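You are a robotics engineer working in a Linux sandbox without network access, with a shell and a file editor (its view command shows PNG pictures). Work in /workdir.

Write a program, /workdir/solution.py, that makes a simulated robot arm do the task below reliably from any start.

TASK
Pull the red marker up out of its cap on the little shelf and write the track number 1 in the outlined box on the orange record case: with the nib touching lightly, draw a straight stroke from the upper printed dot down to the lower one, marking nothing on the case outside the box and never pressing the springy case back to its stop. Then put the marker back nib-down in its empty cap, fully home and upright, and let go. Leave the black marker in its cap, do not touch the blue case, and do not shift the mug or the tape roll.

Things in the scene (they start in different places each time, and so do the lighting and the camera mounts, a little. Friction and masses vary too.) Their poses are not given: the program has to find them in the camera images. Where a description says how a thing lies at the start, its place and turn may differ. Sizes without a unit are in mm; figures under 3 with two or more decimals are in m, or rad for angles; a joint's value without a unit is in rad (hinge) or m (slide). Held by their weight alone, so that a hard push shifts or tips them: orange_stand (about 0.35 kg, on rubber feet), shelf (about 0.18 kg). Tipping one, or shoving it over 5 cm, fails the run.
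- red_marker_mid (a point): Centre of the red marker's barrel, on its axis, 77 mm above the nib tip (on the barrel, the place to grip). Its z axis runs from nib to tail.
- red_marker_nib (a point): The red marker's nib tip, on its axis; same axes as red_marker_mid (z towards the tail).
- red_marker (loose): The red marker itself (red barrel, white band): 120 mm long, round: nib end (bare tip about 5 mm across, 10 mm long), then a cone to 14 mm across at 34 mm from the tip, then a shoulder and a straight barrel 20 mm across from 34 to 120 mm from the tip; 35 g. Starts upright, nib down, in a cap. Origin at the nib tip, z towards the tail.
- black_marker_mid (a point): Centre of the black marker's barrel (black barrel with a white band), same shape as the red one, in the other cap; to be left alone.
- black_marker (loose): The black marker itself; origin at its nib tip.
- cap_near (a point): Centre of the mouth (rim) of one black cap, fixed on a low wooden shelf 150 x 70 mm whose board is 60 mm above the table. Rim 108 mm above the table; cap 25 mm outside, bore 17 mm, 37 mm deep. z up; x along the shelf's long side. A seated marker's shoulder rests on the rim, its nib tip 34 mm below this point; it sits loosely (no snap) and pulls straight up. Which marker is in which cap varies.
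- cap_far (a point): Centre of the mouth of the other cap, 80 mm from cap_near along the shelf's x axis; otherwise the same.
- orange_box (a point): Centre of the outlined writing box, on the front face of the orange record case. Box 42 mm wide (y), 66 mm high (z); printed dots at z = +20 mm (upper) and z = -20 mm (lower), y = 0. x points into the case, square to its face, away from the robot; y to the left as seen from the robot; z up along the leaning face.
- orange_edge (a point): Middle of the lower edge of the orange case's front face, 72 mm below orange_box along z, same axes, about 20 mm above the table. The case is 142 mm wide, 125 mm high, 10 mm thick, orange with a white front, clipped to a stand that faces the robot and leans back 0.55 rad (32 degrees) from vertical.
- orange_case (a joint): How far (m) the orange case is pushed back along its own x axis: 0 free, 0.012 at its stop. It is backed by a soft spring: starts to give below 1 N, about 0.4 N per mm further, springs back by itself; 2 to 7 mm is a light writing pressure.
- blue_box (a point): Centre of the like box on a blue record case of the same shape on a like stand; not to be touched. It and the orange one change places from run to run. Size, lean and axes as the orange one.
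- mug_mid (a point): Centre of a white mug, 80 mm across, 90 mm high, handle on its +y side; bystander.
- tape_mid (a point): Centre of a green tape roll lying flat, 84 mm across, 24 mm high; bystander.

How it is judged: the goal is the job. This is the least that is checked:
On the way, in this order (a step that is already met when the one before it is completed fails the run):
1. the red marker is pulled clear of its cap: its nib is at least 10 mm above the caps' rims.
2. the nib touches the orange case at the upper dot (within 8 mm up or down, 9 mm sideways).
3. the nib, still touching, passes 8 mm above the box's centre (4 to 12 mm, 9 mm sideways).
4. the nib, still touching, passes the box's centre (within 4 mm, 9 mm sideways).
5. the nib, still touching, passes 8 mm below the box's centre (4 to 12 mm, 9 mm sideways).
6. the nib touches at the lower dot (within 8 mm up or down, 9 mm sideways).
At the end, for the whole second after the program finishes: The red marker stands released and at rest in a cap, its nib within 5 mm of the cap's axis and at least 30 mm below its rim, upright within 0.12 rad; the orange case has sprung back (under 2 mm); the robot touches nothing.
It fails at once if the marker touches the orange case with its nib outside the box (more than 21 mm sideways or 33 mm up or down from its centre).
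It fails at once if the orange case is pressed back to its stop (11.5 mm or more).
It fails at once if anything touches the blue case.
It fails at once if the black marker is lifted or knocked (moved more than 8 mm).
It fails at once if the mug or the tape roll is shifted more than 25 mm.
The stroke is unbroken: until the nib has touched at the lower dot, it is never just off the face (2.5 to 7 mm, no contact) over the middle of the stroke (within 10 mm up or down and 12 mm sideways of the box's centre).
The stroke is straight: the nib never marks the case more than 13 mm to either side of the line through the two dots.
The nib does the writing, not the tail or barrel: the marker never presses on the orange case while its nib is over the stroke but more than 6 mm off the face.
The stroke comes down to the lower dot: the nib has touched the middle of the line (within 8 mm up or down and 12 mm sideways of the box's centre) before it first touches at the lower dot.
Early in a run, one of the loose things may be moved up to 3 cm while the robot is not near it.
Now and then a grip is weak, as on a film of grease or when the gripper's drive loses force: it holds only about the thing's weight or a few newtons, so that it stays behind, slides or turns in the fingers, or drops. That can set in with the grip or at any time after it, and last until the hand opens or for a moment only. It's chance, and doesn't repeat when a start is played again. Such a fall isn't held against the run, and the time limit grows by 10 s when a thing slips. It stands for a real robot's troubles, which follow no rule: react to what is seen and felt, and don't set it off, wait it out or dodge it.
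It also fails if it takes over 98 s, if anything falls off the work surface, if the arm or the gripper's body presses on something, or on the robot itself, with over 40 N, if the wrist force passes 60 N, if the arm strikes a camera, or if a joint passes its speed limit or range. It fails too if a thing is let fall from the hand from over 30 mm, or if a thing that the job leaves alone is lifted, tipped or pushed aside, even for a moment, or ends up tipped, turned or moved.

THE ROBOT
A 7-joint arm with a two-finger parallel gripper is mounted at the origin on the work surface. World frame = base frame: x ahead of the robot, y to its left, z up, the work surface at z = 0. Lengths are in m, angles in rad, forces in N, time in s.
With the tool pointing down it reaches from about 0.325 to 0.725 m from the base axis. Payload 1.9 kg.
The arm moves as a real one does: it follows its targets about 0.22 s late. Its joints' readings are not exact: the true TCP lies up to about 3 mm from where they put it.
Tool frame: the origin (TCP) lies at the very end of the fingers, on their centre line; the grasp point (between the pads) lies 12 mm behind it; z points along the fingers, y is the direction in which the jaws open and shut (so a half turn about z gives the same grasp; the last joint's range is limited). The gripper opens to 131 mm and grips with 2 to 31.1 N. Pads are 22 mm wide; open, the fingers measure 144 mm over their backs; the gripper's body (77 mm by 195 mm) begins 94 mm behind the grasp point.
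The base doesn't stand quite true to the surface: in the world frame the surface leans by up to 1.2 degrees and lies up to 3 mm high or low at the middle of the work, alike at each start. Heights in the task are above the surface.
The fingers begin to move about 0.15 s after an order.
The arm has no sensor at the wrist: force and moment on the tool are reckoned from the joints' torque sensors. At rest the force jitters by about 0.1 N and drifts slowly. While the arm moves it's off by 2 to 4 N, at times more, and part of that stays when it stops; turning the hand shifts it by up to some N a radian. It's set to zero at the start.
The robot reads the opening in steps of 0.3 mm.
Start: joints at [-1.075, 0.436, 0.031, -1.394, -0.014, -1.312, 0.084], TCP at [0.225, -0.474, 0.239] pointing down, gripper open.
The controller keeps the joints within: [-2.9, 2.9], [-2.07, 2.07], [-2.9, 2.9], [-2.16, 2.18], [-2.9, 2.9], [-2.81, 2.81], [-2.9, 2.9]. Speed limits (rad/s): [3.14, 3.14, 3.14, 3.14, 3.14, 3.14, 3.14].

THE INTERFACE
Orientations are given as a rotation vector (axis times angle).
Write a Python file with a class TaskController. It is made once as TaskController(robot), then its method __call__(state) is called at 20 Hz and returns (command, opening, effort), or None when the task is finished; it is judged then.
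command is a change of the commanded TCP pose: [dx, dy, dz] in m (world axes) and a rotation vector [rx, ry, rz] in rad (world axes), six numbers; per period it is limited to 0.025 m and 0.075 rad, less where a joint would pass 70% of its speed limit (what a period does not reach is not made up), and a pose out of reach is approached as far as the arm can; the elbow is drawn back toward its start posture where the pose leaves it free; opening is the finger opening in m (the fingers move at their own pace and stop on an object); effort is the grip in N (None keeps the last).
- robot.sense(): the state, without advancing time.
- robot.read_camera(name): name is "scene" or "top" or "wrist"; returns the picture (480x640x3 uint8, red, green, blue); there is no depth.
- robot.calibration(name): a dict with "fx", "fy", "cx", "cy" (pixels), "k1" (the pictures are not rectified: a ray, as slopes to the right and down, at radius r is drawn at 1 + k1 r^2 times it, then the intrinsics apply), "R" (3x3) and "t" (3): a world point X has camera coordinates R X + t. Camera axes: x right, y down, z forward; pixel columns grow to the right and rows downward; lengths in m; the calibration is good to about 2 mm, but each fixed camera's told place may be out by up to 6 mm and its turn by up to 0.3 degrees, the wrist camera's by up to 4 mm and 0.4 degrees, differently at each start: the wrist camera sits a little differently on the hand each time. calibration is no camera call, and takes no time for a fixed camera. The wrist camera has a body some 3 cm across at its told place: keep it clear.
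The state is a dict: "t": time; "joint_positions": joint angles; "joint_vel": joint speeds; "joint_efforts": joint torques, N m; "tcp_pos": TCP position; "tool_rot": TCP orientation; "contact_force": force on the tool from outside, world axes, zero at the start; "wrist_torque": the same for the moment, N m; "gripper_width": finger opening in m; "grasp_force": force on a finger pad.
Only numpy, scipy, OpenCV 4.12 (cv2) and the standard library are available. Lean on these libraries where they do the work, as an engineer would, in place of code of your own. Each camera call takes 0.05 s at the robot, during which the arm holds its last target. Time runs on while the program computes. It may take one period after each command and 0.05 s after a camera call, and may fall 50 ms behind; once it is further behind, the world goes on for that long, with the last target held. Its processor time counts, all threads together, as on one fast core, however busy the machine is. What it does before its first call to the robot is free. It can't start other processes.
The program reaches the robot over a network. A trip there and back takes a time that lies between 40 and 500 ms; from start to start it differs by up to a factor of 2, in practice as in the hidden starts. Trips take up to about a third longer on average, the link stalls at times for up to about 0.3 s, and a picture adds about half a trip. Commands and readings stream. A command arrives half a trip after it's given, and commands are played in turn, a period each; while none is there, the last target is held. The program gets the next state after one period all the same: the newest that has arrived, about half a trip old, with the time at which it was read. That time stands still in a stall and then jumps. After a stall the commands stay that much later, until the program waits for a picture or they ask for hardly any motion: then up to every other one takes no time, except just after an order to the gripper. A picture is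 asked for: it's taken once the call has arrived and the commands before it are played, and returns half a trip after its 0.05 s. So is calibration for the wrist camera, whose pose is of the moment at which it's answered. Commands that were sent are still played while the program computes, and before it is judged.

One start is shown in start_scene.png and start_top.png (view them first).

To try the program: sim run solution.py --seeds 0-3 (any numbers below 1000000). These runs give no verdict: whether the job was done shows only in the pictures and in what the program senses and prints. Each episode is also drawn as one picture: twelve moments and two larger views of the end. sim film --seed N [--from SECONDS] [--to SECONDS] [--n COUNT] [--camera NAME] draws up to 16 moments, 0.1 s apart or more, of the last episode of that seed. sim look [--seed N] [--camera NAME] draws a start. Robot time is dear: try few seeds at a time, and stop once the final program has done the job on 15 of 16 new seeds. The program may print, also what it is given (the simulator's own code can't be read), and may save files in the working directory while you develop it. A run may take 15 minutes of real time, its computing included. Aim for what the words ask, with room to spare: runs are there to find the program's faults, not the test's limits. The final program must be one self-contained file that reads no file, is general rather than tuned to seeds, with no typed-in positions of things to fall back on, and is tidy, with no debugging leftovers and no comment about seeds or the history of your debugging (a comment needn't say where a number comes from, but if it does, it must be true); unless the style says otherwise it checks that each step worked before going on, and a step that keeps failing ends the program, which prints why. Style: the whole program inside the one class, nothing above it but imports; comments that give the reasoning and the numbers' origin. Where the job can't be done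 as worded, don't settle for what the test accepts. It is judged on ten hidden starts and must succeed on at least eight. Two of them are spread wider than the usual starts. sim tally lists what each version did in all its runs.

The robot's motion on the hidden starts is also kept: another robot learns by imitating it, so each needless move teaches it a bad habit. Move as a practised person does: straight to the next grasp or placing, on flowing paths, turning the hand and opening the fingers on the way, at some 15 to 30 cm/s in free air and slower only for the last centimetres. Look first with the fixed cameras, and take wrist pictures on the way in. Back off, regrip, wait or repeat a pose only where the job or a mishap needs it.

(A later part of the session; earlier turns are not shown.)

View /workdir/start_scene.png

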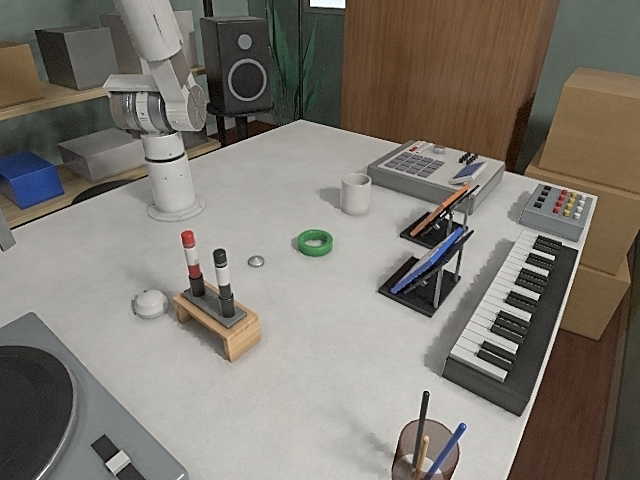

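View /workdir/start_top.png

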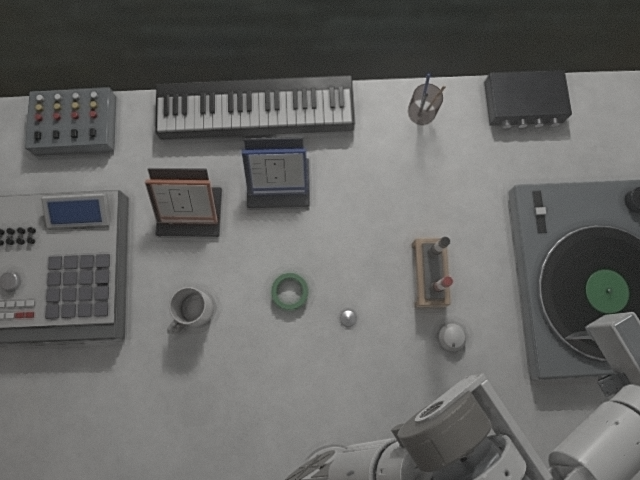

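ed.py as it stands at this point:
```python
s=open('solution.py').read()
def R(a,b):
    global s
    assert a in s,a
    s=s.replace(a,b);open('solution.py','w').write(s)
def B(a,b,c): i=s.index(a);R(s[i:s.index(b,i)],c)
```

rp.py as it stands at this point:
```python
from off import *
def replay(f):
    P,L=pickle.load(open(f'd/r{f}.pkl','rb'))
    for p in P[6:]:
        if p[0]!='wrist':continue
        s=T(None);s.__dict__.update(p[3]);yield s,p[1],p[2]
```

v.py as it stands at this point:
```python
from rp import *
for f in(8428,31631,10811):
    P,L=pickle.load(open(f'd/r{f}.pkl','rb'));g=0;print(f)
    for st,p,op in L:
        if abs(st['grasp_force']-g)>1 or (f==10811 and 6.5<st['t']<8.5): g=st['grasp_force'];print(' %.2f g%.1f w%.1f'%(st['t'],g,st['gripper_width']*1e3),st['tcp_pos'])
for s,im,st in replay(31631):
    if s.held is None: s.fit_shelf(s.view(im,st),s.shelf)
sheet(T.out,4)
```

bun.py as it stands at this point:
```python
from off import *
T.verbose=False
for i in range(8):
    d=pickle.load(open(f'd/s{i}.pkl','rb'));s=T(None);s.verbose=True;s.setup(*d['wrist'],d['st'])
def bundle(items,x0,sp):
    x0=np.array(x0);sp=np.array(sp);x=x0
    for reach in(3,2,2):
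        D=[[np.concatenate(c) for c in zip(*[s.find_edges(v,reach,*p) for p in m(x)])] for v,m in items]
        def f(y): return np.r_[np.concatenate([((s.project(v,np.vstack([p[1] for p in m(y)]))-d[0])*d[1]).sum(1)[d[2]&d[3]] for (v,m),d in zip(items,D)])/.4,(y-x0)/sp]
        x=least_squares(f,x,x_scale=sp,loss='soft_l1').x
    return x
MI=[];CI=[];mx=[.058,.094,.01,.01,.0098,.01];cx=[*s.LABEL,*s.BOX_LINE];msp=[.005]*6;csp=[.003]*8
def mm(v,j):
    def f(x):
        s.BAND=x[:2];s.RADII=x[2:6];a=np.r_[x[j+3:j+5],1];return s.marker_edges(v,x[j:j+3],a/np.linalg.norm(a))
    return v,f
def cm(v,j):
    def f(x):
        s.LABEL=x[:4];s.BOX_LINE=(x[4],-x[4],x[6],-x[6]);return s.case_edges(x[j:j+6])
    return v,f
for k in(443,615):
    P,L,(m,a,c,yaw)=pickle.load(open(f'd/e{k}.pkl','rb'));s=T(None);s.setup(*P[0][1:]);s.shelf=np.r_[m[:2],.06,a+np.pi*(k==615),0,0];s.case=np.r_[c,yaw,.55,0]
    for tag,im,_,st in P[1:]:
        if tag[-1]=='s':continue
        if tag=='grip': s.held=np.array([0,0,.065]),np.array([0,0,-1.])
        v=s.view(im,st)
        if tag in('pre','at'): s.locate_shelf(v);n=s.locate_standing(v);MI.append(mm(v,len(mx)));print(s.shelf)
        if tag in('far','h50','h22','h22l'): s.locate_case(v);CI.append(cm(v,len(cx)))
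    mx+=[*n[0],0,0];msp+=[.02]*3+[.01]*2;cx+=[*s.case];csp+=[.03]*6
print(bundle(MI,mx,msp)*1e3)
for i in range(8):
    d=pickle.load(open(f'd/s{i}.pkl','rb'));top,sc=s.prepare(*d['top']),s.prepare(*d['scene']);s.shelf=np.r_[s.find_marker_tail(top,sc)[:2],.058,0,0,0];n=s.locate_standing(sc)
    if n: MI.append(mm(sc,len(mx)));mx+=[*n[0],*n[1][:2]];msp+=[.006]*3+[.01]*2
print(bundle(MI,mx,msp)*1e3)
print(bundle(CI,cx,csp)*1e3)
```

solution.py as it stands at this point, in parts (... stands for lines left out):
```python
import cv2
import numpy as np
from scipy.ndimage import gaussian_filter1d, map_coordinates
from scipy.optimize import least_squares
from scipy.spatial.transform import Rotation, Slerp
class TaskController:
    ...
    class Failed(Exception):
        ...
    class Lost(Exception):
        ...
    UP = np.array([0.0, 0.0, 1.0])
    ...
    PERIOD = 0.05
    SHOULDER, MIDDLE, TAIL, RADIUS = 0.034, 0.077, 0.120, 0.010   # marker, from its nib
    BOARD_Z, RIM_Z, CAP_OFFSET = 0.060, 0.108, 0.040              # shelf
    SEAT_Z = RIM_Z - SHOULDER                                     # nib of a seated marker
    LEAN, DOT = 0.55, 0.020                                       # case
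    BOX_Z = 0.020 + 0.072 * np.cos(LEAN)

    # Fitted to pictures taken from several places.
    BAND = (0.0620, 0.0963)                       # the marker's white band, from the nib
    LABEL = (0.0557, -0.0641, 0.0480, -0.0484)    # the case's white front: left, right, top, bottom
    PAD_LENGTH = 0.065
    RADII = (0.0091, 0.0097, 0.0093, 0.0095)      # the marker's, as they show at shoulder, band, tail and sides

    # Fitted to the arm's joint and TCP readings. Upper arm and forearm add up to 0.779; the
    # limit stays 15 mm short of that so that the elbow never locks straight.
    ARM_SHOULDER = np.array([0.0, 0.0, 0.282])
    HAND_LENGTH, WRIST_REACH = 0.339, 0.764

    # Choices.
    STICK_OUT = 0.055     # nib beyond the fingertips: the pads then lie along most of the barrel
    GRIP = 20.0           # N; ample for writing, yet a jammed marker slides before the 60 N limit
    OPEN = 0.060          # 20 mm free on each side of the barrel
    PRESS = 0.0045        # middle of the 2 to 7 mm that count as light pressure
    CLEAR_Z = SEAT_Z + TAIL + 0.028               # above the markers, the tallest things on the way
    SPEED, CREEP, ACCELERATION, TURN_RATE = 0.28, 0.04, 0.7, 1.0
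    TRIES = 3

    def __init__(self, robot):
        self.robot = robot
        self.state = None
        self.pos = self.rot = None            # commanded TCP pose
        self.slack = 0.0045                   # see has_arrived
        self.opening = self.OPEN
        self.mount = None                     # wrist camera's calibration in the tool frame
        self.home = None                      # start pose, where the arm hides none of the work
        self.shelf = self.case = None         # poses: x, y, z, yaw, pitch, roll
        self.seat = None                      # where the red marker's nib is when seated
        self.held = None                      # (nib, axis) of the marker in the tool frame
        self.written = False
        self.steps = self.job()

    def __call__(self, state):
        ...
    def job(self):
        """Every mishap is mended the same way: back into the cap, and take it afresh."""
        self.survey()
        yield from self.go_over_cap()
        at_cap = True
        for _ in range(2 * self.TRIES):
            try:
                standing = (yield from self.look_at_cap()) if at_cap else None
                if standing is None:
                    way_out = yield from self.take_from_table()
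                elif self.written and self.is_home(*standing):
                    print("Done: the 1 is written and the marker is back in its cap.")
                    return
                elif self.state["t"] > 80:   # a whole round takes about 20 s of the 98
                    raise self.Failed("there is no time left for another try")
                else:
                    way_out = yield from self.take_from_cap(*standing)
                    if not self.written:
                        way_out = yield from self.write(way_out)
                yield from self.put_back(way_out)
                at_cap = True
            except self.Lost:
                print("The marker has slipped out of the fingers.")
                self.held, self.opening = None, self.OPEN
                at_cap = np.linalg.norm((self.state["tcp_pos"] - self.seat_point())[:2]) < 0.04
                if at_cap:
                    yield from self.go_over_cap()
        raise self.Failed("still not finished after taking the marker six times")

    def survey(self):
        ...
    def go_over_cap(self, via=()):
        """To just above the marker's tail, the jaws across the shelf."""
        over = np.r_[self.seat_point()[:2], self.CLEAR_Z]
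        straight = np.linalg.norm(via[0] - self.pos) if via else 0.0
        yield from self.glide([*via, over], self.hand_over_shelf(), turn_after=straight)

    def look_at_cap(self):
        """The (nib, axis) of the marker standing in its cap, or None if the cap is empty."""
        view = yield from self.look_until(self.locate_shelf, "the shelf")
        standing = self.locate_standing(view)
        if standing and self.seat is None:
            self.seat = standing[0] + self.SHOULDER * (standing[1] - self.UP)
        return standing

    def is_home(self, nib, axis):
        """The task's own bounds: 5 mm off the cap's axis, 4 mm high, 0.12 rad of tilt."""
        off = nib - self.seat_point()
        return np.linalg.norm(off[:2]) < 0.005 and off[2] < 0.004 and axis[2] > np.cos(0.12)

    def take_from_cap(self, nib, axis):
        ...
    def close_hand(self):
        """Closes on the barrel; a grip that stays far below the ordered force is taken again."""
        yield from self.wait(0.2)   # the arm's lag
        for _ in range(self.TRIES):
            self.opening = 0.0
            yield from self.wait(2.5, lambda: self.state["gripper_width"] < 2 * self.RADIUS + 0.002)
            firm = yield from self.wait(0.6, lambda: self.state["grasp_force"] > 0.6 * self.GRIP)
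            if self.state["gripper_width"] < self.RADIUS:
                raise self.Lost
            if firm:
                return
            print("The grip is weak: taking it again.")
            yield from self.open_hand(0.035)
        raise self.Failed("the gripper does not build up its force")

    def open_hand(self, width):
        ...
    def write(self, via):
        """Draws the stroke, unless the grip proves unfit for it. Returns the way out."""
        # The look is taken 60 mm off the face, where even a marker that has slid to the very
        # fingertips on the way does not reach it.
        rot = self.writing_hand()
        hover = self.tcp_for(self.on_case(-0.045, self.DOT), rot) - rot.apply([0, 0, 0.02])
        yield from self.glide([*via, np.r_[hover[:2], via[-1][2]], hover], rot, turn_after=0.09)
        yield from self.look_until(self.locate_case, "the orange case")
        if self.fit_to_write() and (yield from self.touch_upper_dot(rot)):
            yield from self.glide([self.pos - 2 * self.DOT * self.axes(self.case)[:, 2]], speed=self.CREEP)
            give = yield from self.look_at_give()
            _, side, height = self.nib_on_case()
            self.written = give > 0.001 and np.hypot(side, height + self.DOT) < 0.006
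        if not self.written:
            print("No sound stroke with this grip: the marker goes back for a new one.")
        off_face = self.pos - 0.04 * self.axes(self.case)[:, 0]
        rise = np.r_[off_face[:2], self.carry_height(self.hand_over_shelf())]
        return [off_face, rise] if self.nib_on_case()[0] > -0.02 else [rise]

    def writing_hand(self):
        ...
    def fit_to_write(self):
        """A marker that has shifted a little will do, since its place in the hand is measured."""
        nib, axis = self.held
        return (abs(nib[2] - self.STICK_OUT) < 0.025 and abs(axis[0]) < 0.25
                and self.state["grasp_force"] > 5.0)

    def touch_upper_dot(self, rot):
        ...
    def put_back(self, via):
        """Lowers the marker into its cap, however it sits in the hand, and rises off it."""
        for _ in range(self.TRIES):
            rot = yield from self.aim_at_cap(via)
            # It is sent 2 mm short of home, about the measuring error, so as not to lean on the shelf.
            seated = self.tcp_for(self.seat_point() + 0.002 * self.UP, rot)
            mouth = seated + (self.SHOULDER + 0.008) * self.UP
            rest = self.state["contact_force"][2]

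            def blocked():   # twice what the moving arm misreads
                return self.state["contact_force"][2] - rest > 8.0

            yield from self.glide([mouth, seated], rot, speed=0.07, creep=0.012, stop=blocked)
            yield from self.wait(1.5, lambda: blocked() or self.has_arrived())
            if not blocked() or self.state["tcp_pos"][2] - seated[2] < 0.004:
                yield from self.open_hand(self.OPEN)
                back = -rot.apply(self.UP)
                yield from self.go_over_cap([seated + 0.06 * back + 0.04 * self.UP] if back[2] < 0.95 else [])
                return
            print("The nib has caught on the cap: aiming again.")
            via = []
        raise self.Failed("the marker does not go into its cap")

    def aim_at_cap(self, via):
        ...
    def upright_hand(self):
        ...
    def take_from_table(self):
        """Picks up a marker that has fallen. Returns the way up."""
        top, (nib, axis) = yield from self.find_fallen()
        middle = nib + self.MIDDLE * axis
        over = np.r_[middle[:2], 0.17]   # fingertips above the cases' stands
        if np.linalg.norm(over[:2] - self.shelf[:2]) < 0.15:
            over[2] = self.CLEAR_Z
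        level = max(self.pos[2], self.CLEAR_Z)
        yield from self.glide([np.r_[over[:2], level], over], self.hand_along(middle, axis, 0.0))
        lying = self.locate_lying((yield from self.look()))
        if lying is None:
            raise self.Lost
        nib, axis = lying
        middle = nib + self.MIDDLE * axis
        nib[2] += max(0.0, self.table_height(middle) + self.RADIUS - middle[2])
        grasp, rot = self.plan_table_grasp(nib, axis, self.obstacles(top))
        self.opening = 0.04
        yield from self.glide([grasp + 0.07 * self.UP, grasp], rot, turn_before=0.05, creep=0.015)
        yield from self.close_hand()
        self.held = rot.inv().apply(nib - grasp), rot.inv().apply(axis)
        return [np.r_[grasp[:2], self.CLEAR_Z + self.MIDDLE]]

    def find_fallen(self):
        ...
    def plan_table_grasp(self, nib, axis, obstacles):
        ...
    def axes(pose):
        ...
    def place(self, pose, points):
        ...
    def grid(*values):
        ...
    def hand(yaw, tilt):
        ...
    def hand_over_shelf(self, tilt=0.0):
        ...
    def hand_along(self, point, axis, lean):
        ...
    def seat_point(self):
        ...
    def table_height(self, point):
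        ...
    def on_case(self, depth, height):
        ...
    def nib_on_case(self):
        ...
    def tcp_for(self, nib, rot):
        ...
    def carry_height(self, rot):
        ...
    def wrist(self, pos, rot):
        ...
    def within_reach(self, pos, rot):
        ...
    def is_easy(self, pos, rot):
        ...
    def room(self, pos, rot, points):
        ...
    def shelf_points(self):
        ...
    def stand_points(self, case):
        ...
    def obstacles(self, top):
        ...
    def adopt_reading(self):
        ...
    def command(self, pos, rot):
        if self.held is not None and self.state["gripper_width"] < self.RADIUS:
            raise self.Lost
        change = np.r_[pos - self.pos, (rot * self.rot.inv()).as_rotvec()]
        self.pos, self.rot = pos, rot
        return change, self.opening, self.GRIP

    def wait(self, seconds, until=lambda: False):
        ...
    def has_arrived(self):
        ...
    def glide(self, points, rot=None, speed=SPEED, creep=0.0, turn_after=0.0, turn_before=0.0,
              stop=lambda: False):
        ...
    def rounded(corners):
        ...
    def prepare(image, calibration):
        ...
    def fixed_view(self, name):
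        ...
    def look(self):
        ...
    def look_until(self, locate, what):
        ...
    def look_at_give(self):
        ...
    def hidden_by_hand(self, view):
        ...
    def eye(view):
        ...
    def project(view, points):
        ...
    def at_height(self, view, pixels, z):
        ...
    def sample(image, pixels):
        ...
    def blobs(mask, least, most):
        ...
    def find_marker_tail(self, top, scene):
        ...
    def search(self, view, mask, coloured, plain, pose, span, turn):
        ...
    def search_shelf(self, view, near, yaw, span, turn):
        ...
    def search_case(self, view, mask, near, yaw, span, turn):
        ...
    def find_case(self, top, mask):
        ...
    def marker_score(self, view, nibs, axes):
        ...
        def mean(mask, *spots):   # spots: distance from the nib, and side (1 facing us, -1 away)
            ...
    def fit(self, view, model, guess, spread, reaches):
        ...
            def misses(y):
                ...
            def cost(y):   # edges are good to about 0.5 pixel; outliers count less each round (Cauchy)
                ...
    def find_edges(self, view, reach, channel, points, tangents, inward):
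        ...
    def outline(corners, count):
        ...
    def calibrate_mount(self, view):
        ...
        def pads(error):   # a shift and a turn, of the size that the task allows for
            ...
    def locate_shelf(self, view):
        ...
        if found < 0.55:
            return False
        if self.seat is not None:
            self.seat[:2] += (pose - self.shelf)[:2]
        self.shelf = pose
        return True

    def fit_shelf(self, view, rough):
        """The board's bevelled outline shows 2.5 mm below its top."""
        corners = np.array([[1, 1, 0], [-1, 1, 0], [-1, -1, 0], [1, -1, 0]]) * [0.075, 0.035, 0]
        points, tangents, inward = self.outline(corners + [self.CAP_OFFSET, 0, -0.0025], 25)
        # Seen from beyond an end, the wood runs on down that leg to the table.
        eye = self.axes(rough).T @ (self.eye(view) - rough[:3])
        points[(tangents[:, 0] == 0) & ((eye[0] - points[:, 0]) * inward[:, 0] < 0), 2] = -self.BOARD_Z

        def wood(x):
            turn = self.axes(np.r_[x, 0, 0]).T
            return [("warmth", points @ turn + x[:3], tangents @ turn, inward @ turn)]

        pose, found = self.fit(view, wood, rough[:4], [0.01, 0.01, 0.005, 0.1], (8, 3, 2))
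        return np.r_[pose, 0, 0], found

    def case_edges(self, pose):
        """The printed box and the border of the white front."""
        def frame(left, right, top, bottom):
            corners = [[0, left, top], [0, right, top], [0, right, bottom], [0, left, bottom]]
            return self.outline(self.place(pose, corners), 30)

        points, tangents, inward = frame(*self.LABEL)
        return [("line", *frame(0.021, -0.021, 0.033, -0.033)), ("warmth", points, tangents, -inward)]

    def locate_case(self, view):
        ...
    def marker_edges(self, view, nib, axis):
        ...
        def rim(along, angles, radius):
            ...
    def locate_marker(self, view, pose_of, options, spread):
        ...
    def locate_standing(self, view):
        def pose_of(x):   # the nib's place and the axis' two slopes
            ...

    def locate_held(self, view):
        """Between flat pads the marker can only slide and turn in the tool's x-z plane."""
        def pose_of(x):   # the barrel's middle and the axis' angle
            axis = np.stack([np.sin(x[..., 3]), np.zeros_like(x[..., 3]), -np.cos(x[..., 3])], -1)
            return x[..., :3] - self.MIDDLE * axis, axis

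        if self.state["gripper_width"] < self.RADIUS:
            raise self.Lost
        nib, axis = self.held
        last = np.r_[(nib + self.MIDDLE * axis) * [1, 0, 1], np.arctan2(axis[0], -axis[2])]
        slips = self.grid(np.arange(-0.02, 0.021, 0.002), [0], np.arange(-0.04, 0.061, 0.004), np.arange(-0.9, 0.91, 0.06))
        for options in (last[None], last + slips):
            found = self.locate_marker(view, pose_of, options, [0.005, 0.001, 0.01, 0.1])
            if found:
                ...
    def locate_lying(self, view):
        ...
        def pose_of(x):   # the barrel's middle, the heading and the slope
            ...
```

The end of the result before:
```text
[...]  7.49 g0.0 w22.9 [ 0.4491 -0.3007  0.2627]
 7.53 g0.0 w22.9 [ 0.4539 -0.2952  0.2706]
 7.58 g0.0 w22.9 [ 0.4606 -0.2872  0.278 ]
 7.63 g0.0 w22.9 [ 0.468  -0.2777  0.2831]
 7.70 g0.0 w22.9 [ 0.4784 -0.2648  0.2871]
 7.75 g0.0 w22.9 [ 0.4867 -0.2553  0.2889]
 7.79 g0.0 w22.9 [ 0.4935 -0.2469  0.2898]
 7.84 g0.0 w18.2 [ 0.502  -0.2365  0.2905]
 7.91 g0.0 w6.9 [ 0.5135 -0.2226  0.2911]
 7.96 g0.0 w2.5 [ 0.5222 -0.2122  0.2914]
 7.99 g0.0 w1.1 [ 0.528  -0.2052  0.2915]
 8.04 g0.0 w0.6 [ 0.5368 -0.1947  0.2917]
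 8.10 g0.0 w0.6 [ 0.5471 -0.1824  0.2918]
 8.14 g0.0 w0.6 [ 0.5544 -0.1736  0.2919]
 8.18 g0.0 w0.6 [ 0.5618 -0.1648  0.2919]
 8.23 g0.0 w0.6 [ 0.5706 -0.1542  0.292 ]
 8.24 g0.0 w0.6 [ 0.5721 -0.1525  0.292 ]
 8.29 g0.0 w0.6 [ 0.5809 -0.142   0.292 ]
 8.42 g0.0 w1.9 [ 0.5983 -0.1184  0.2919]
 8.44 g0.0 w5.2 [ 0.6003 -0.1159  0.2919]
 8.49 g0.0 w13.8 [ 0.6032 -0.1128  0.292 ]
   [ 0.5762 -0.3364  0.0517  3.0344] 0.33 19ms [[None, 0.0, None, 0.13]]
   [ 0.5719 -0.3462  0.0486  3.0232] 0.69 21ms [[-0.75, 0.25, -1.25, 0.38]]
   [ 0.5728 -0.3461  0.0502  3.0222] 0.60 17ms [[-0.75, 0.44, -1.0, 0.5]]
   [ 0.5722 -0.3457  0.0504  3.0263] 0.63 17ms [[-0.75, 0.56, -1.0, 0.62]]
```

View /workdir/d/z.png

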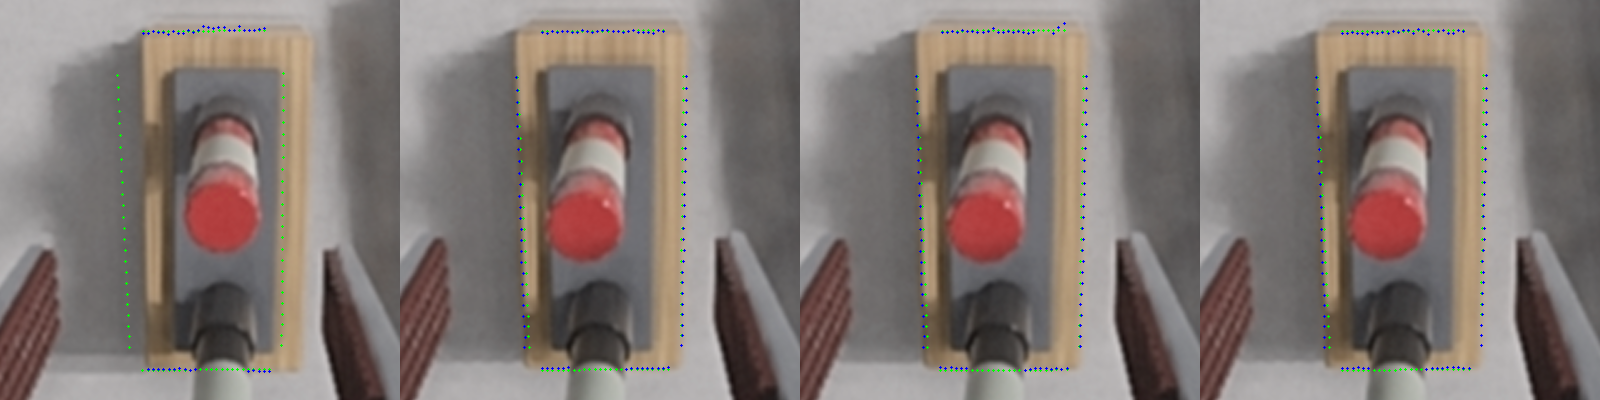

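```bash
cd /workdir; python3 - <<'E'
from ed import *
B("    def fit_shelf","    def case_edges",'''    def fit_shelf(self, view, rough):
        eye = self.axes(rough).T @ (self.eye(view) - rough[:3])
        pose, found = self.fit(view, lambda x: self.shelf_edges(np.r_[x, 0, 0], eye), rough[:4],
                               [0.01, 0.01, 0.005, 0.1], (7, 3, 2))
        return np.r_[pose, 0, 0], found

    def shelf_edges(self, pose, eye):
        """The wood's outer and inner border. An end seen from beyond runs on into its leg and is left out."""
        turn = self.axes(pose).T
        square = np.array([[1, 1, 1], [-1, 1, 1], [-1, -1, 1], [1, -1, 1]])
        for size, wood_side in ((self.BOARD, 1), (self.PLATE, -1)):
            points, tangents, inward = self.outline(square * size + [self.CAP_OFFSET, 0, 0], 25)
            beyond = (tangents[:, 0] == 0) & ((eye[0] - points[:, 0]) * inward[:, 0] < 0)
            keep = ~beyond | (wood_side < 0)
            yield "warmth", points[keep] @ turn + pose[:3], tangents[keep] @ turn, wood_side * inward[keep] @ turn

''')
R("    PAD_LENGTH = 0.065\n","""    BOARD = (0.0750, 0.0350, -0.0025)             # half sizes as given; the bevelled edge shows below the top
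    PLATE = (0.0630, 0.0220, 0.0030)              # likewise the grey plate under the caps
    PAD_LENGTH = 0.065
""")
R("if standing and self.seat is None:","if standing and (self.seat is None or self.is_home(*standing)):")
# weak grip
R("    OPEN = 0.060 ","    SQUEEZE = 28.0        # N; ordered when the grip is felt to weaken\n    FIRM = 0.85 * GRIP    # N; a sound grip was seen to read just what was ordered\n    OPEN = 0.060 ")
R("        self.written = False\n","        self.weak = False                     # the present grip has been felt to weaken\n        self.written = False\n")
R('''        if self.held is not None and self.state["gripper_width"] < self.RADIUS:
            raise self.Lost
        change =''','''        self.feel_grip()
        change =''')
R("return change, self.opening, self.GRIP\n",'''return change, self.opening, self.SQUEEZE if self.weak else self.GRIP

    def feel_grip(self):
        if self.held is None:
            self.weak = False
        elif self.state["gripper_width"] < self.RADIUS:
            raise self.Lost
        elif self.state["grasp_force"] < self.FIRM:
            self.weak = True
''')
R('''        if self.state["gripper_width"] < self.RADIUS:
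            raise self.Lost
        nib, axis = self.held''','''        self.feel_grip()
        nib, axis = self.held''')
R("> 0.6 * self.GRIP","> self.FIRM")
R('''        return (abs(nib[2] - self.STICK_OUT) < 0.025 and abs(axis[0]) < 0.25
                and self.state["grasp_force"] > 5.0)''','''        return not self.weak and abs(nib[2] - self.STICK_OUT) < 0.02 and abs(axis[0]) < 0.2''')
R('''hover], rot, turn_after=0.09)
''','''hover], rot, turn_after=0.09,
                              stop=lambda: self.weak)
        if self.weak:   # the writing force would turn the marker in the fingers
            print("The grip has weakened: the marker goes back for a new one.")
            over_cap = np.linalg.norm((self.pos - via[0])[:2]) < 0.02
            return [] if over_cap else [np.r_[self.pos[:2], via[0][2]]]
''')
R('''            yield from self.glide([self.pos - 2 * self.DOT * self.axes(self.case)[:, 2]], speed=self.CREEP)''','''            # Bearing in by 1 mm on the way down keeps the nib on the face even if the grip yields.
            stroke = self.axes(self.case) @ [0.001, 0.0, -2 * self.DOT]
            yield from self.glide([self.pos + stroke], speed=self.CREEP)''')
R("PRESS = 0.0045        # middle of","PRESS = 0.0042        # about the middle of")
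R('''                at_cap = np.linalg.norm((self.state["tcp_pos"] - self.seat_point())[:2]) < 0.04
''','''                at_cap = self.may_be_in_cap()
''')
R('''    def is_home(''','''    def may_be_in_cap(self):
        """True if the hand is still over the cap, or the scene camera sees red where the tail belongs."""
        seat = self.seat_point()
        if np.linalg.norm((self.state["tcp_pos"] - seat)[:2]) < 0.04:
            return True
        scene = self.fixed_view("scene")
        near_tail = seat + (self.TAIL - 0.008) * self.UP + self.grid(*[[-0.006, 0, 0.006]] * 3)
        return self.sample(scene["red"], self.project(scene, near_tail)).mean() > 0.25

    def is_home(''')
R('''        yield from self.glide([grasp + 0.07 * self.UP, grasp], rot, turn_before=0.05, creep=0.015)
''','''        rest = self.state["contact_force"][2]
        yield from self.glide([grasp + 0.07 * self.UP, grasp], rot, turn_before=0.05, creep=0.015)
        yield from self.wait(1.5, self.has_arrived)
        if self.state["contact_force"][2] - rest > self.BUMP:   # fingertips on the table
            grasp = grasp + 0.002 * self.UP
            yield from self.glide([grasp])
''')
R('''def blocked():   # twice what the moving arm misreads''','def blocked():');R("rest > 8.0","rest > self.BUMP")
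R("    OPEN = 0.060 ","    BUMP = 8.0            # N; a sure contact: twice what the moving arm misreads\n    OPEN = 0.060 ")
R('''        straight = np.linalg.norm(via[0] - self.pos) if via else 0.0
''','''        if not via and self.pos[2] < self.CLEAR_Z and np.linalg.norm((over - self.pos)[:2]) > 0.02:
            via = [np.r_[self.pos[:2], self.CLEAR_Z + 0.015]]
        straight = np.linalg.norm(via[0] - self.pos) if via else 0.0
''')
E
cat > v.py <<'E'
from rp import *
T.verbose=False
exec(open('bun.py').read().split('MI=[]')[0].split("def bundle")[1].join(["def bundle",""]))
I=[];x=[.063,.022,.003];sp=[.005]*3
def m(s,v,j,eye):
    def f(x): s.PLATE=x[:3];return list(s.shelf_edges(np.r_[x[j:j+4],0,0],eye))
    return v,f
V=[]
for f in(8428,31631,10811,50124):
  for s,im,st in replay(f):
    if np.linalg.norm(st['tcp_pos'][:2]-s.shelf[:2])>.03: continue
    v=s.view(im,st)
    if s.rot.apply(s.UP)[2]>-.9: continue
    r=s.search_shelf(v,s.shelf,s.shelf[3],.04,.3)[0];p,fo=s.fit_shelf(v,r);V.append((f,s,v,r))
    I.append(m(s,v,len(x),s.axes(p).T@(s.eye(v)-p[:3])));x+=[*p[:4]];sp+=[.01]*4
x=bundle(I,x,sp);print(x[:3]);T.out.clear()
for f,s,v,r in V: s.verbose=True;s.PLATE=x[:3];print(f,s.held is None,r[:4],end='');s.fit_shelf(v,r)
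E
python3 v.py
```

```text
[0.0632 0.0222 0.0043]
8428 True [ 0.458  -0.1434  0.06    0.25  ]   [ 0.4612 -0.1449  0.0585  0.29  ] 0.87 28ms [[0.13, 0.0, 0.25, -0.25], [-0.12, 0.62, -0.12, -0.12]]
8428 True [ 0.4583 -0.1448  0.06    0.265 ]   [ 0.4602 -0.145   0.0586  0.2892] 0.84 37ms [[0.25, -0.12, 0.25, -0.13], [-0.12, 1.38, 0.0, 0.0]]
8428 False [ 0.4613 -0.1413  0.06    0.29  ]   [ 0.4594 -0.1443  0.0574  0.283 ] 0.89 36ms [[0.0, None, 0.12, -0.12], [0.0, None, 0.06, -0.37]]
8428 True [ 0.4598 -0.1433  0.06    0.265 ]   [ 0.4593 -0.1444  0.0584  0.2839] 0.89 36ms [[0.13, -0.12, 0.25, -0.13], [0.0, 0.0, 0.0, -0.13]]
8428 False [ 0.4613 -0.1433  0.06    0.265 ]   [ 0.4596 -0.1443  0.0572  0.2844] 0.95 35ms [[0.06, None, 0.0, -0.12], [0.0, None, 0.0, -0.13]]
8428 True [ 0.4583 -0.1433  0.06    0.265 ]   [ 0.4594 -0.1444  0.0584  0.2848] 0.89 30ms [[0.13, -0.5, 0.13, -0.25], [0.0, 0.12, 0.0, -0.13]]
31631 True [ 0.58   -0.3481  0.06    3.    ]   [ 0.5797 -0.3476  0.0605  3.0125] 0.86 30ms [[0.12], [0.0, 0.12, 0.25, -0.19]]
31631 False [ 0.5808 -0.3509  0.06    2.9868]   [ 0.5798 -0.348   0.0585  3.0069] 1.00 32ms [[0.0], [-0.13, 0.0, 0.12, None]]
31631 True [ 0.5808 -0.3459  0.06    3.0118]   [ 0.5797 -0.3475  0.0606  3.0129] 0.82 16ms [[0.0], [-0.12, 0.0, 0.37, -0.19]]
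31631 False [ 0.5789 -0.3513  0.06    3.0229]   [ 0.5796 -0.348   0.059   3.0117] 1.00 18ms [[0.0], [-0.25, 0.0, 0.12, None]]
31631 True [ 0.5804 -0.3477  0.06    2.9919]   [ 0.58   -0.3474  0.0613  3.0125] 0.83 16ms [[0.13], [-0.12, 0.12, 0.13, 0.06]]
31631 False [ 0.5814 -0.3511  0.06    2.9973]   [ 0.5789 -0.3471  0.0592  3.0108] 1.00 18ms [[0.0], [0.0, 0.0, 0.13, None]]
31631 True [ 0.579  -0.3454  0.06    3.0156]   [ 0.5791 -0.3471  0.061   3.0141] 0.81 17ms [[0.0], [-0.12, 0.0, 0.13, -0.06]]
10811 True [ 0.4389 -0.3082  0.06   -0.1   ]   [ 0.4368 -0.3104  0.0597 -0.0525] 0.89 19ms [[0.0, -0.12, 0.0, -0.25], [0.13, -0.13, 0.12, -0.25]]
50124 True [ 0.5021 -0.2502  0.06   -3.225 ]   [ 0.5016 -0.2474  0.0613 -3.1896] 0.81 20ms [[0.13], [-0.13, 0.12, 0.0, 0.31]]
50124 False [ 0.504  -0.2509  0.06   -3.1657]   [ 0.5014 -0.2476  0.059  -3.1938] 1.00 31ms [[0.12], [0.0, 0.0, 0.19, None]]
50124 True [ 0.502  -0.2489  0.06   -3.2157]   [ 0.5021 -0.2476  0.062  -3.1915] 0.82 25ms [[0.25], [-0.25, 0.13, -0.12, 0.5]]
```

```bash
cd /workdir; python3 - <<'E'
from ed import *
R("(0.0630, 0.0220, 0.0030)","(0.0632, 0.0222, 0.0043)")
E
sed -i 's/if s.n<2: return c\[0\],.0205,2./if s.n<2: return c[0],.026,c[2]/' hook.txt
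(cat solution.py wrap.txt hook.txt; echo "MODE=dict(zip($(cat ids),['','','','stay','slide','dropcase','none','drop']))") > dev.py; sim run dev.py --seeds 3-7
```

```text
seed 3: ran (34.17 s, 0.14 s of it while the program computed)
  peaks (forces smoothed over 0.04 s; joint_speed as a share of its limit): {'wrist_N': 7.78, 'joint_speed': 0.34}
  printed:
          calibrate_mount [ 3.2  0.4 -4.1  0.6  0.4  0.1] 1.00
    4.5 wrist F[-3.2 -0.1 -1.6] g0.0 w59.9 q6 -1.29 [ 0.3 -2.8  2.2]
          fit_shelf [ 436.8 -310.4   59.9  -52.9] 0.89
          locate_marker [ 438.5 -310.5   73.3    6.3    6.3] 0.87
    The grip has weakened: the marker goes back for a new one.
    9.8 wrist F[-1.6  1.1  6.6] g28.0 w18.8 q6 -1.20 [ 0.7 -0.1  1.9]
          locate_marker [-0.3 -0.  40.7 15.1] 0.85
          fit_shelf [ 437.  -310.7   60.2  -52.8] 1.00
    14.9 wrist F[-2.1  0.4 -2.7] g0.0 w59.9 q6 -1.28 [-0.6  0.1 -1.6]
          fit_shelf [ 436.9 -310.4   59.6  -52. ] 0.88
          locate_marker [ 439.1 -310.1   73.2    5.3    5.3] 0.85
    20.5 wrist F[-1.8  0.1 -1.3] g20.0 w19.6 q6 -0.49 [ 0.1  0.  -0.2]
          locate_marker [  1.    0.3 -24.5  20.8] 0.83
          locate_case [738.4 -53.2  75.3 134.1 568.8  -5.8] 1.00
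    22.4 wrist F[-3.6 -0.   0.3] g20.0 w19.6 q6 -0.47 [-0.2  0.  -0. ]
          locate_marker [  1.    0.3 -24.4  26.7] 0.88
          look_at_give [ 4.  -0.   0.2] 1.00
    24.6 wrist F[-2.9  0.3  0.6] g20.0 w19.6 q6 -0.37 [ 0.2 -0.  -0.1]
          locate_marker [  1.    0.3 -24.5  22.5] 0.89
          look_at_give [ 5.2 -0.3  0.4] 1.00
    28.5 wrist F[-1.8 -1.5 -2.2] g20.0 w19.6 q6 -1.17 [-0.1  0.1 -0.5]
          locate_marker [  0.9   0.2 -24.3  18.2] 0.81
          fit_shelf [ 436.8 -310.1   60.   -55.1] 0.92
    32.6 wrist F[-1.2 -0.1 -2.3] g0.0 w59.9 q6 -1.29 [ 0.1 -0.   0.5]
          fit_shelf [ 436.8 -310.    59.9  -54.6] 0.86
          locate_marker [ 438.9 -309.7   73.1    4.2    3.5] 0.87
    Done: the 1 is written and the marker is back in its cap.
    d/r10811.pkl
seed 4: ran (24.24 s, 0.38 s of it while the program computed)
  peaks (forces smoothed over 0.04 s; joint_speed as a share of its limit): {'wrist_N': 35.43, 'joint_speed': 0.31}
  printed:
          calibrate_mount [ 3.8  0.5  0.7  0.7  0.2 -1. ] 0.97
    4.8 wrist F[ 3.9 -0.7  0.3] g0.0 w59.9 q6 -1.49 [ 0.3 -2.8  2.2]
          fit_shelf [  619.   -223.     59.1 -3189.4] 0.83
          locate_marker [ 620.9 -223.    71.5    6.8    6.9] 0.88
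    The grip has weakened: the marker goes back for a new one.
    12.8 wrist F[ 3.5  2.3 29.3] g28.1 w19.3 q6 -1.42 [ 6.7 -3.7 14.9]
          locate_marker [-15.    0.2  22.8  87. ] 0.64
          fit_shelf [  618.7  -223.2    55.5 -3185.7] 1.00
    18.7 wrist F[ 4.4 -0.8 -0.4] g0.0 w59.9 q6 -1.51 [ -6.5   3.7 -15. ]
          fit_shelf [  619.3  -223.1    59.7 -3190.4] 0.83
    20.1 top F[ 4.2  0.4 -0.2] g0.0 w59.9 q6 -1.60 [-0.1  0.1 -0. ]
          locate_marker [ 629.  -430.3    1.4 3290.7   32.3] 0.88
    22.7 wrist F[4.9 0.5 1.5] g0.0 w59.9 q6 -1.53 [-0.   0.1  0.2]
          locate_marker [ 630.  -428.2   12.7  179.7  193.3] 0.84
    Giving up: the fallen marker lies where the hand cannot take it safely.
    d/r30296.pkl
seed 5: ran (18.03 s)
  peaks (forces smoothed over 0.04 s; joint_speed as a share of its limit): {'wrist_N': 0.84, 'joint_speed': 0.33}
  printed:
          calibrate_mount [ 5.9  1.4 -0.8 -2.4  1.4  2.9] 0.99
    4.6 wrist F[-2.1 -4.2  0.8] g0.0 w59.9 q6 -1.19 [ 0.4 -2.8  2.2]
          fit_shelf [ 425.9 -165.3   59.1  -50. ] 0.81
          locate_marker [ 427.5 -165.7   72.2    3.9    7.1] 0.88
    9.7 wrist F[-2.8 -2.9 -0.1] g20.0 w19.6 q6 -0.68 [-0.1  0.1 -0. ]
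          locate_marker [  0.9   0.4 -24.   15.8] 0.79
          locate_case [551.7  73.4  77.3   7.8 561.3  -9.7] 0.85
    The marker has slipped out of the fingers.
    11.1 scene F[-3.  -2.7 -0.3] g0.0 w0.6 q6 -0.56 [-0.5 -0.1  0.5]
    12.9 top F[-3.2 -3.  -1.7] g0.0 w59.9 q6 -0.78 [0.  0.  0.3]
    13.3 scene F[-2.9 -3.1 -1.9] g0.0 w59.9 q6 -0.78 [ 0.1 -0.   0.1]
          locate_marker [ 468.5  120.6    5.9 4889.4  136.6] 0.74
    16.6 wrist F[ 1.1 -5.7  0.4] g0.0 w59.9 q6 -1.08 [0.1 0.  0. ]
          locate_marker [ 474.1  106.3    2.1 1651.2   -8.7] 0.98
    Giving up: the fallen marker lies where the hand cannot take it safely.
    d/r52535.pkl
seed 6: ran (29.41 s, 0.18 s of it while the program computed)
  peaks (forces smoothed over 0.04 s; joint_speed as a share of its limit): {'wrist_N': 2.34, 'joint_speed': 0.34}
  printed:
          calibrate_mount [ 2.8  1.6 -5.3  0.8  0.2 -0.3] 0.99
    5.2 wrist F[-4.4 -0.9 -0.7] g0.0 w59.9 q6 -1.65 [ 0.3 -2.8  2.2]
          fit_shelf [ 596.4 -363.2   59.8 2754.3] 0.82
          locate_marker [ 598.4 -363.8   73.6   10.4    9.1] 0.84
    12.6 wrist F[-4.1 -1.2 -0.2] g20.0 w19.6 q6 -0.73 [ 0.   0.1 -0. ]
          locate_marker [  0.5   0.  -21.8  15.9] 0.75
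          locate_case [566.  318.6  76.1  50.4 566.7  -7.1] 1.00
    15.1 wrist F[-6.2 -0.4  0.3] g20.0 w19.6 q6 -0.65 [-0.   0.1  0.1]
          locate_marker [  0.6   0.  -22.   22.1] 0.81
          look_at_give [ 4.2 -0.   0.8] 0.99
    17.6 wrist F[-5.4 -1.4  0.2] g20.0 w19.6 q6 -0.54 [-0.3 -0.4 -0.3]
          locate_marker [  0.4   0.1 -21.7  22.1] 0.77
          look_at_give [4.9 0.2 0.9] 1.00
    23.1 wrist F[-4.4  1.   0.2] g20.0 w19.6 q6 -1.51 [0.3 0.1 0.3]
          locate_marker [  1.    0.1 -22.7  25.9] 0.71
          fit_shelf [ 596.4 -363.2   58.5 2754.3] 1.00
    27.9 wrist F[-3.8 -0.5  0.3] g0.0 w59.9 q6 -1.65 [ 0.2 -0.1 -0.4]
          fit_shelf [ 596.7 -363.4   60.2 2753.9] 0.83
          locate_marker [ 598.7 -363.7   73.     6.5    7.4] 0.85
    Done: the 1 is written and the marker is back in its cap.
    d/r13067.pkl
seed 7: ran (73.07 s, 1.01 s of it while the program computed)
  peaks (forces smoothed over 0.04 s; joint_speed as a share of its limit): {'wrist_N': 21.65, 'joint_speed': 0.66}
  printed:
          calibrate_mount [ 2.8 -0.5 -3.3 -0.3 -0.2 -0.5] 0.99
    4.7 wrist F[-2.5  0.9 -0.5] g0.0 w59.9 q6 -1.21 [ 0.4 -2.8  2.2]
          fit_shelf [ 348.  -320.1   61.2 -189. ] 0.89
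          locate_marker [ 349.6 -320.2   74.3    7.3   10.6] 0.87
    The grip has weakened: the marker goes back for a new one.
    The marker has slipped out of the fingers.
    9.6 scene F[-3.4  2.5  0.6] g0.0 w0.6 q6 -0.95 [5.2 4.  1.3]
    10.4 top F[-3.2  2.   0.4] g0.0 w58.0 q6 -0.96 [-0.2 -0.1  0.2]
    10.9 scene F[-3.3  2.   0.4] g0.0 w59.9 q6 -0.96 [-0.   0.1  0. ]
          locate_marker [ 349.   -62.4    5.6 5777.4  135.7] 0.74
    14.0 wrist F[-0.9  1.3  1.3] g0.0 w59.9 q6 -0.98 [-0.   0.1  0. ]
          locate_marker [ 363.4  -76.2   13.  5822.7  195.8] 0.72
    21.5 wrist F[-4.4  1.   0.4] g20.0 w19.3 q6 -1.02 [0.1 0.7 0.1]
          locate_marker [-17.7  -0.4  24.9 871.5] 0.44
    23.2 wrist F[-3.4  1.4 -1. ] g20.0 w19.3 q6 -1.14 [0.1 0.1 0.1]
          locate_marker [-16.5  -0.5  23.1 870.5] 0.36
          locate_marker [ -6.7  -0.2   7.  887.5] 0.33
    The marker cannot be made out in the hand: going by its last known place.
    28.4 wrist F[-2.1  0.4  0.3] g0.0 w59.9 q6 -1.21 [-0.3 -0.2 -0. ]
          fit_shelf [ 347.8 -320.2   61.5 -188. ] 0.97
    28.8 top F[-2.   0.5  0.3] g0.0 w59.9 q6 -1.21 [ 0.1  0.1 -0. ]
    29.3 scene F[-2.1  0.6  0.2] g0.0 w59.9 q6 -1.21 [ 0.1  0.1 -0. ]
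          locate_marker [ 210.7 -296.1    8.9  381.7  -18.8] 0.61
    31.6 wrist F[-2.6  0.7 -0.4] g0.0 w59.9 q6 -1.15 [-0.1  0.4 -0.3]
          locate_marker [ 220.9 -303.7   10.2  400.1  -13.6] 0.99
    40.1 wrist F[-4.9  0.3 -0.5] g20.0 w19.6 q6 -1.25 [ 0.2 -0.4  0.2]
          locate_marker [  -6.4   -0.7    8.4 1000.8] 0.53
    The nib has caught on the cap: aiming again.
    42.9 wrist F[-5.2 -0.5 -2.4] g19.9 w19.3 q6 -1.26 [ 0.1 -0.1  0. ]
          locate_marker [  -6.9   -1.    13.9 1019.5] 0.29
          locate_marker [ -17.1   -1.7   42.  1202.7] 0.42
    45.0 wrist F[-4.1  0.5 -1.7] g19.9 w19.3 q6 -1.42 [ 0.   0.1 -0.1]
          locate_marker [   7.5    0.7   -6.5 1081.6] 0.76
    46.8 wrist F[-5.1 -0.2 -2. ] g19.9 w19.3 q6 -1.24 [0.2 0.1 0.1]
          locate_marker [   8.     0.6   -7.5 1072.3] 0.73
    53.1 wrist F[-3.2  0.8 -0. ] g0.0 w59.9 q6 -1.21 [-0.3 -0.1 -0.1]
          fit_shelf [ 346.1 -318.1   61.7 -197.5] 0.87
          locate_marker [ 347.1 -318.7   74.6    7.3    7.3] 0.84
    58.8 wrist F[-3.8  1.  -0.4] g20.0 w19.6 q6 -0.59 [0.2 0.  0. ]
          locate_marker [  1.2  -0.1 -24.7  23. ] 0.81
          locate_case [617.6 -54.1  77.2 -12.5 568.6 -11.3] 1.00
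    60.8 wrist F[-4.6 -0.   1. ] g20.0 w19.6 q6 -0.51 [-0.1 -0.2  0. ]
          locate_marker [  1.1  -0.1 -24.5  27.3] 0.87
          look_at_give [4.3 0.1 0.4] 1.00
    63.1 wrist F[-3.9  0.6  1. ] g20.0 w19.6 q6 -0.40 [-0.4  0.2 -0.4]
          locate_marker [  1.1  -0.1 -24.5  26. ] 0.86
          look_at_give [ 5.1  0.3 -0.2] 1.00
    67.0 wrist F[-2.5  0.8 -0.3] g20.0 w19.6 q6 -1.09 [ 0.4 -0.   0.3]
          locate_marker [  1.3  -0.2 -25.   21.5] 0.77
          fit_shelf [ 346.4 -318.2   61.5 -199.3] 0.89
    71.5 wrist F[-1.7  2.6 -0.5] g0.0 w59.9 q6 -1.21 [ 0.1 -0.1  0.1]
          fit_shelf [ 346.3 -318.3   61.8 -199.9] 0.88
          locate_marker [ 347.1 -318.8   74.2    4.8    8.7] 0.85
    Done: the 1 is written and the marker is back in its cap.
    d/r35558.pkl
seed 3 drawn, picture: /workdir/pics/film_22_3.png
seed 4 drawn, picture: /workdir/pics/film_22_4.png
seed 5 drawn, picture: /workdir/pics/film_22_5.png
seed 6 drawn, picture: /workdir/pics/film_22_6.png
seed 7 drawn, picture: /workdir/pics/film_22_7.png
5 run
```

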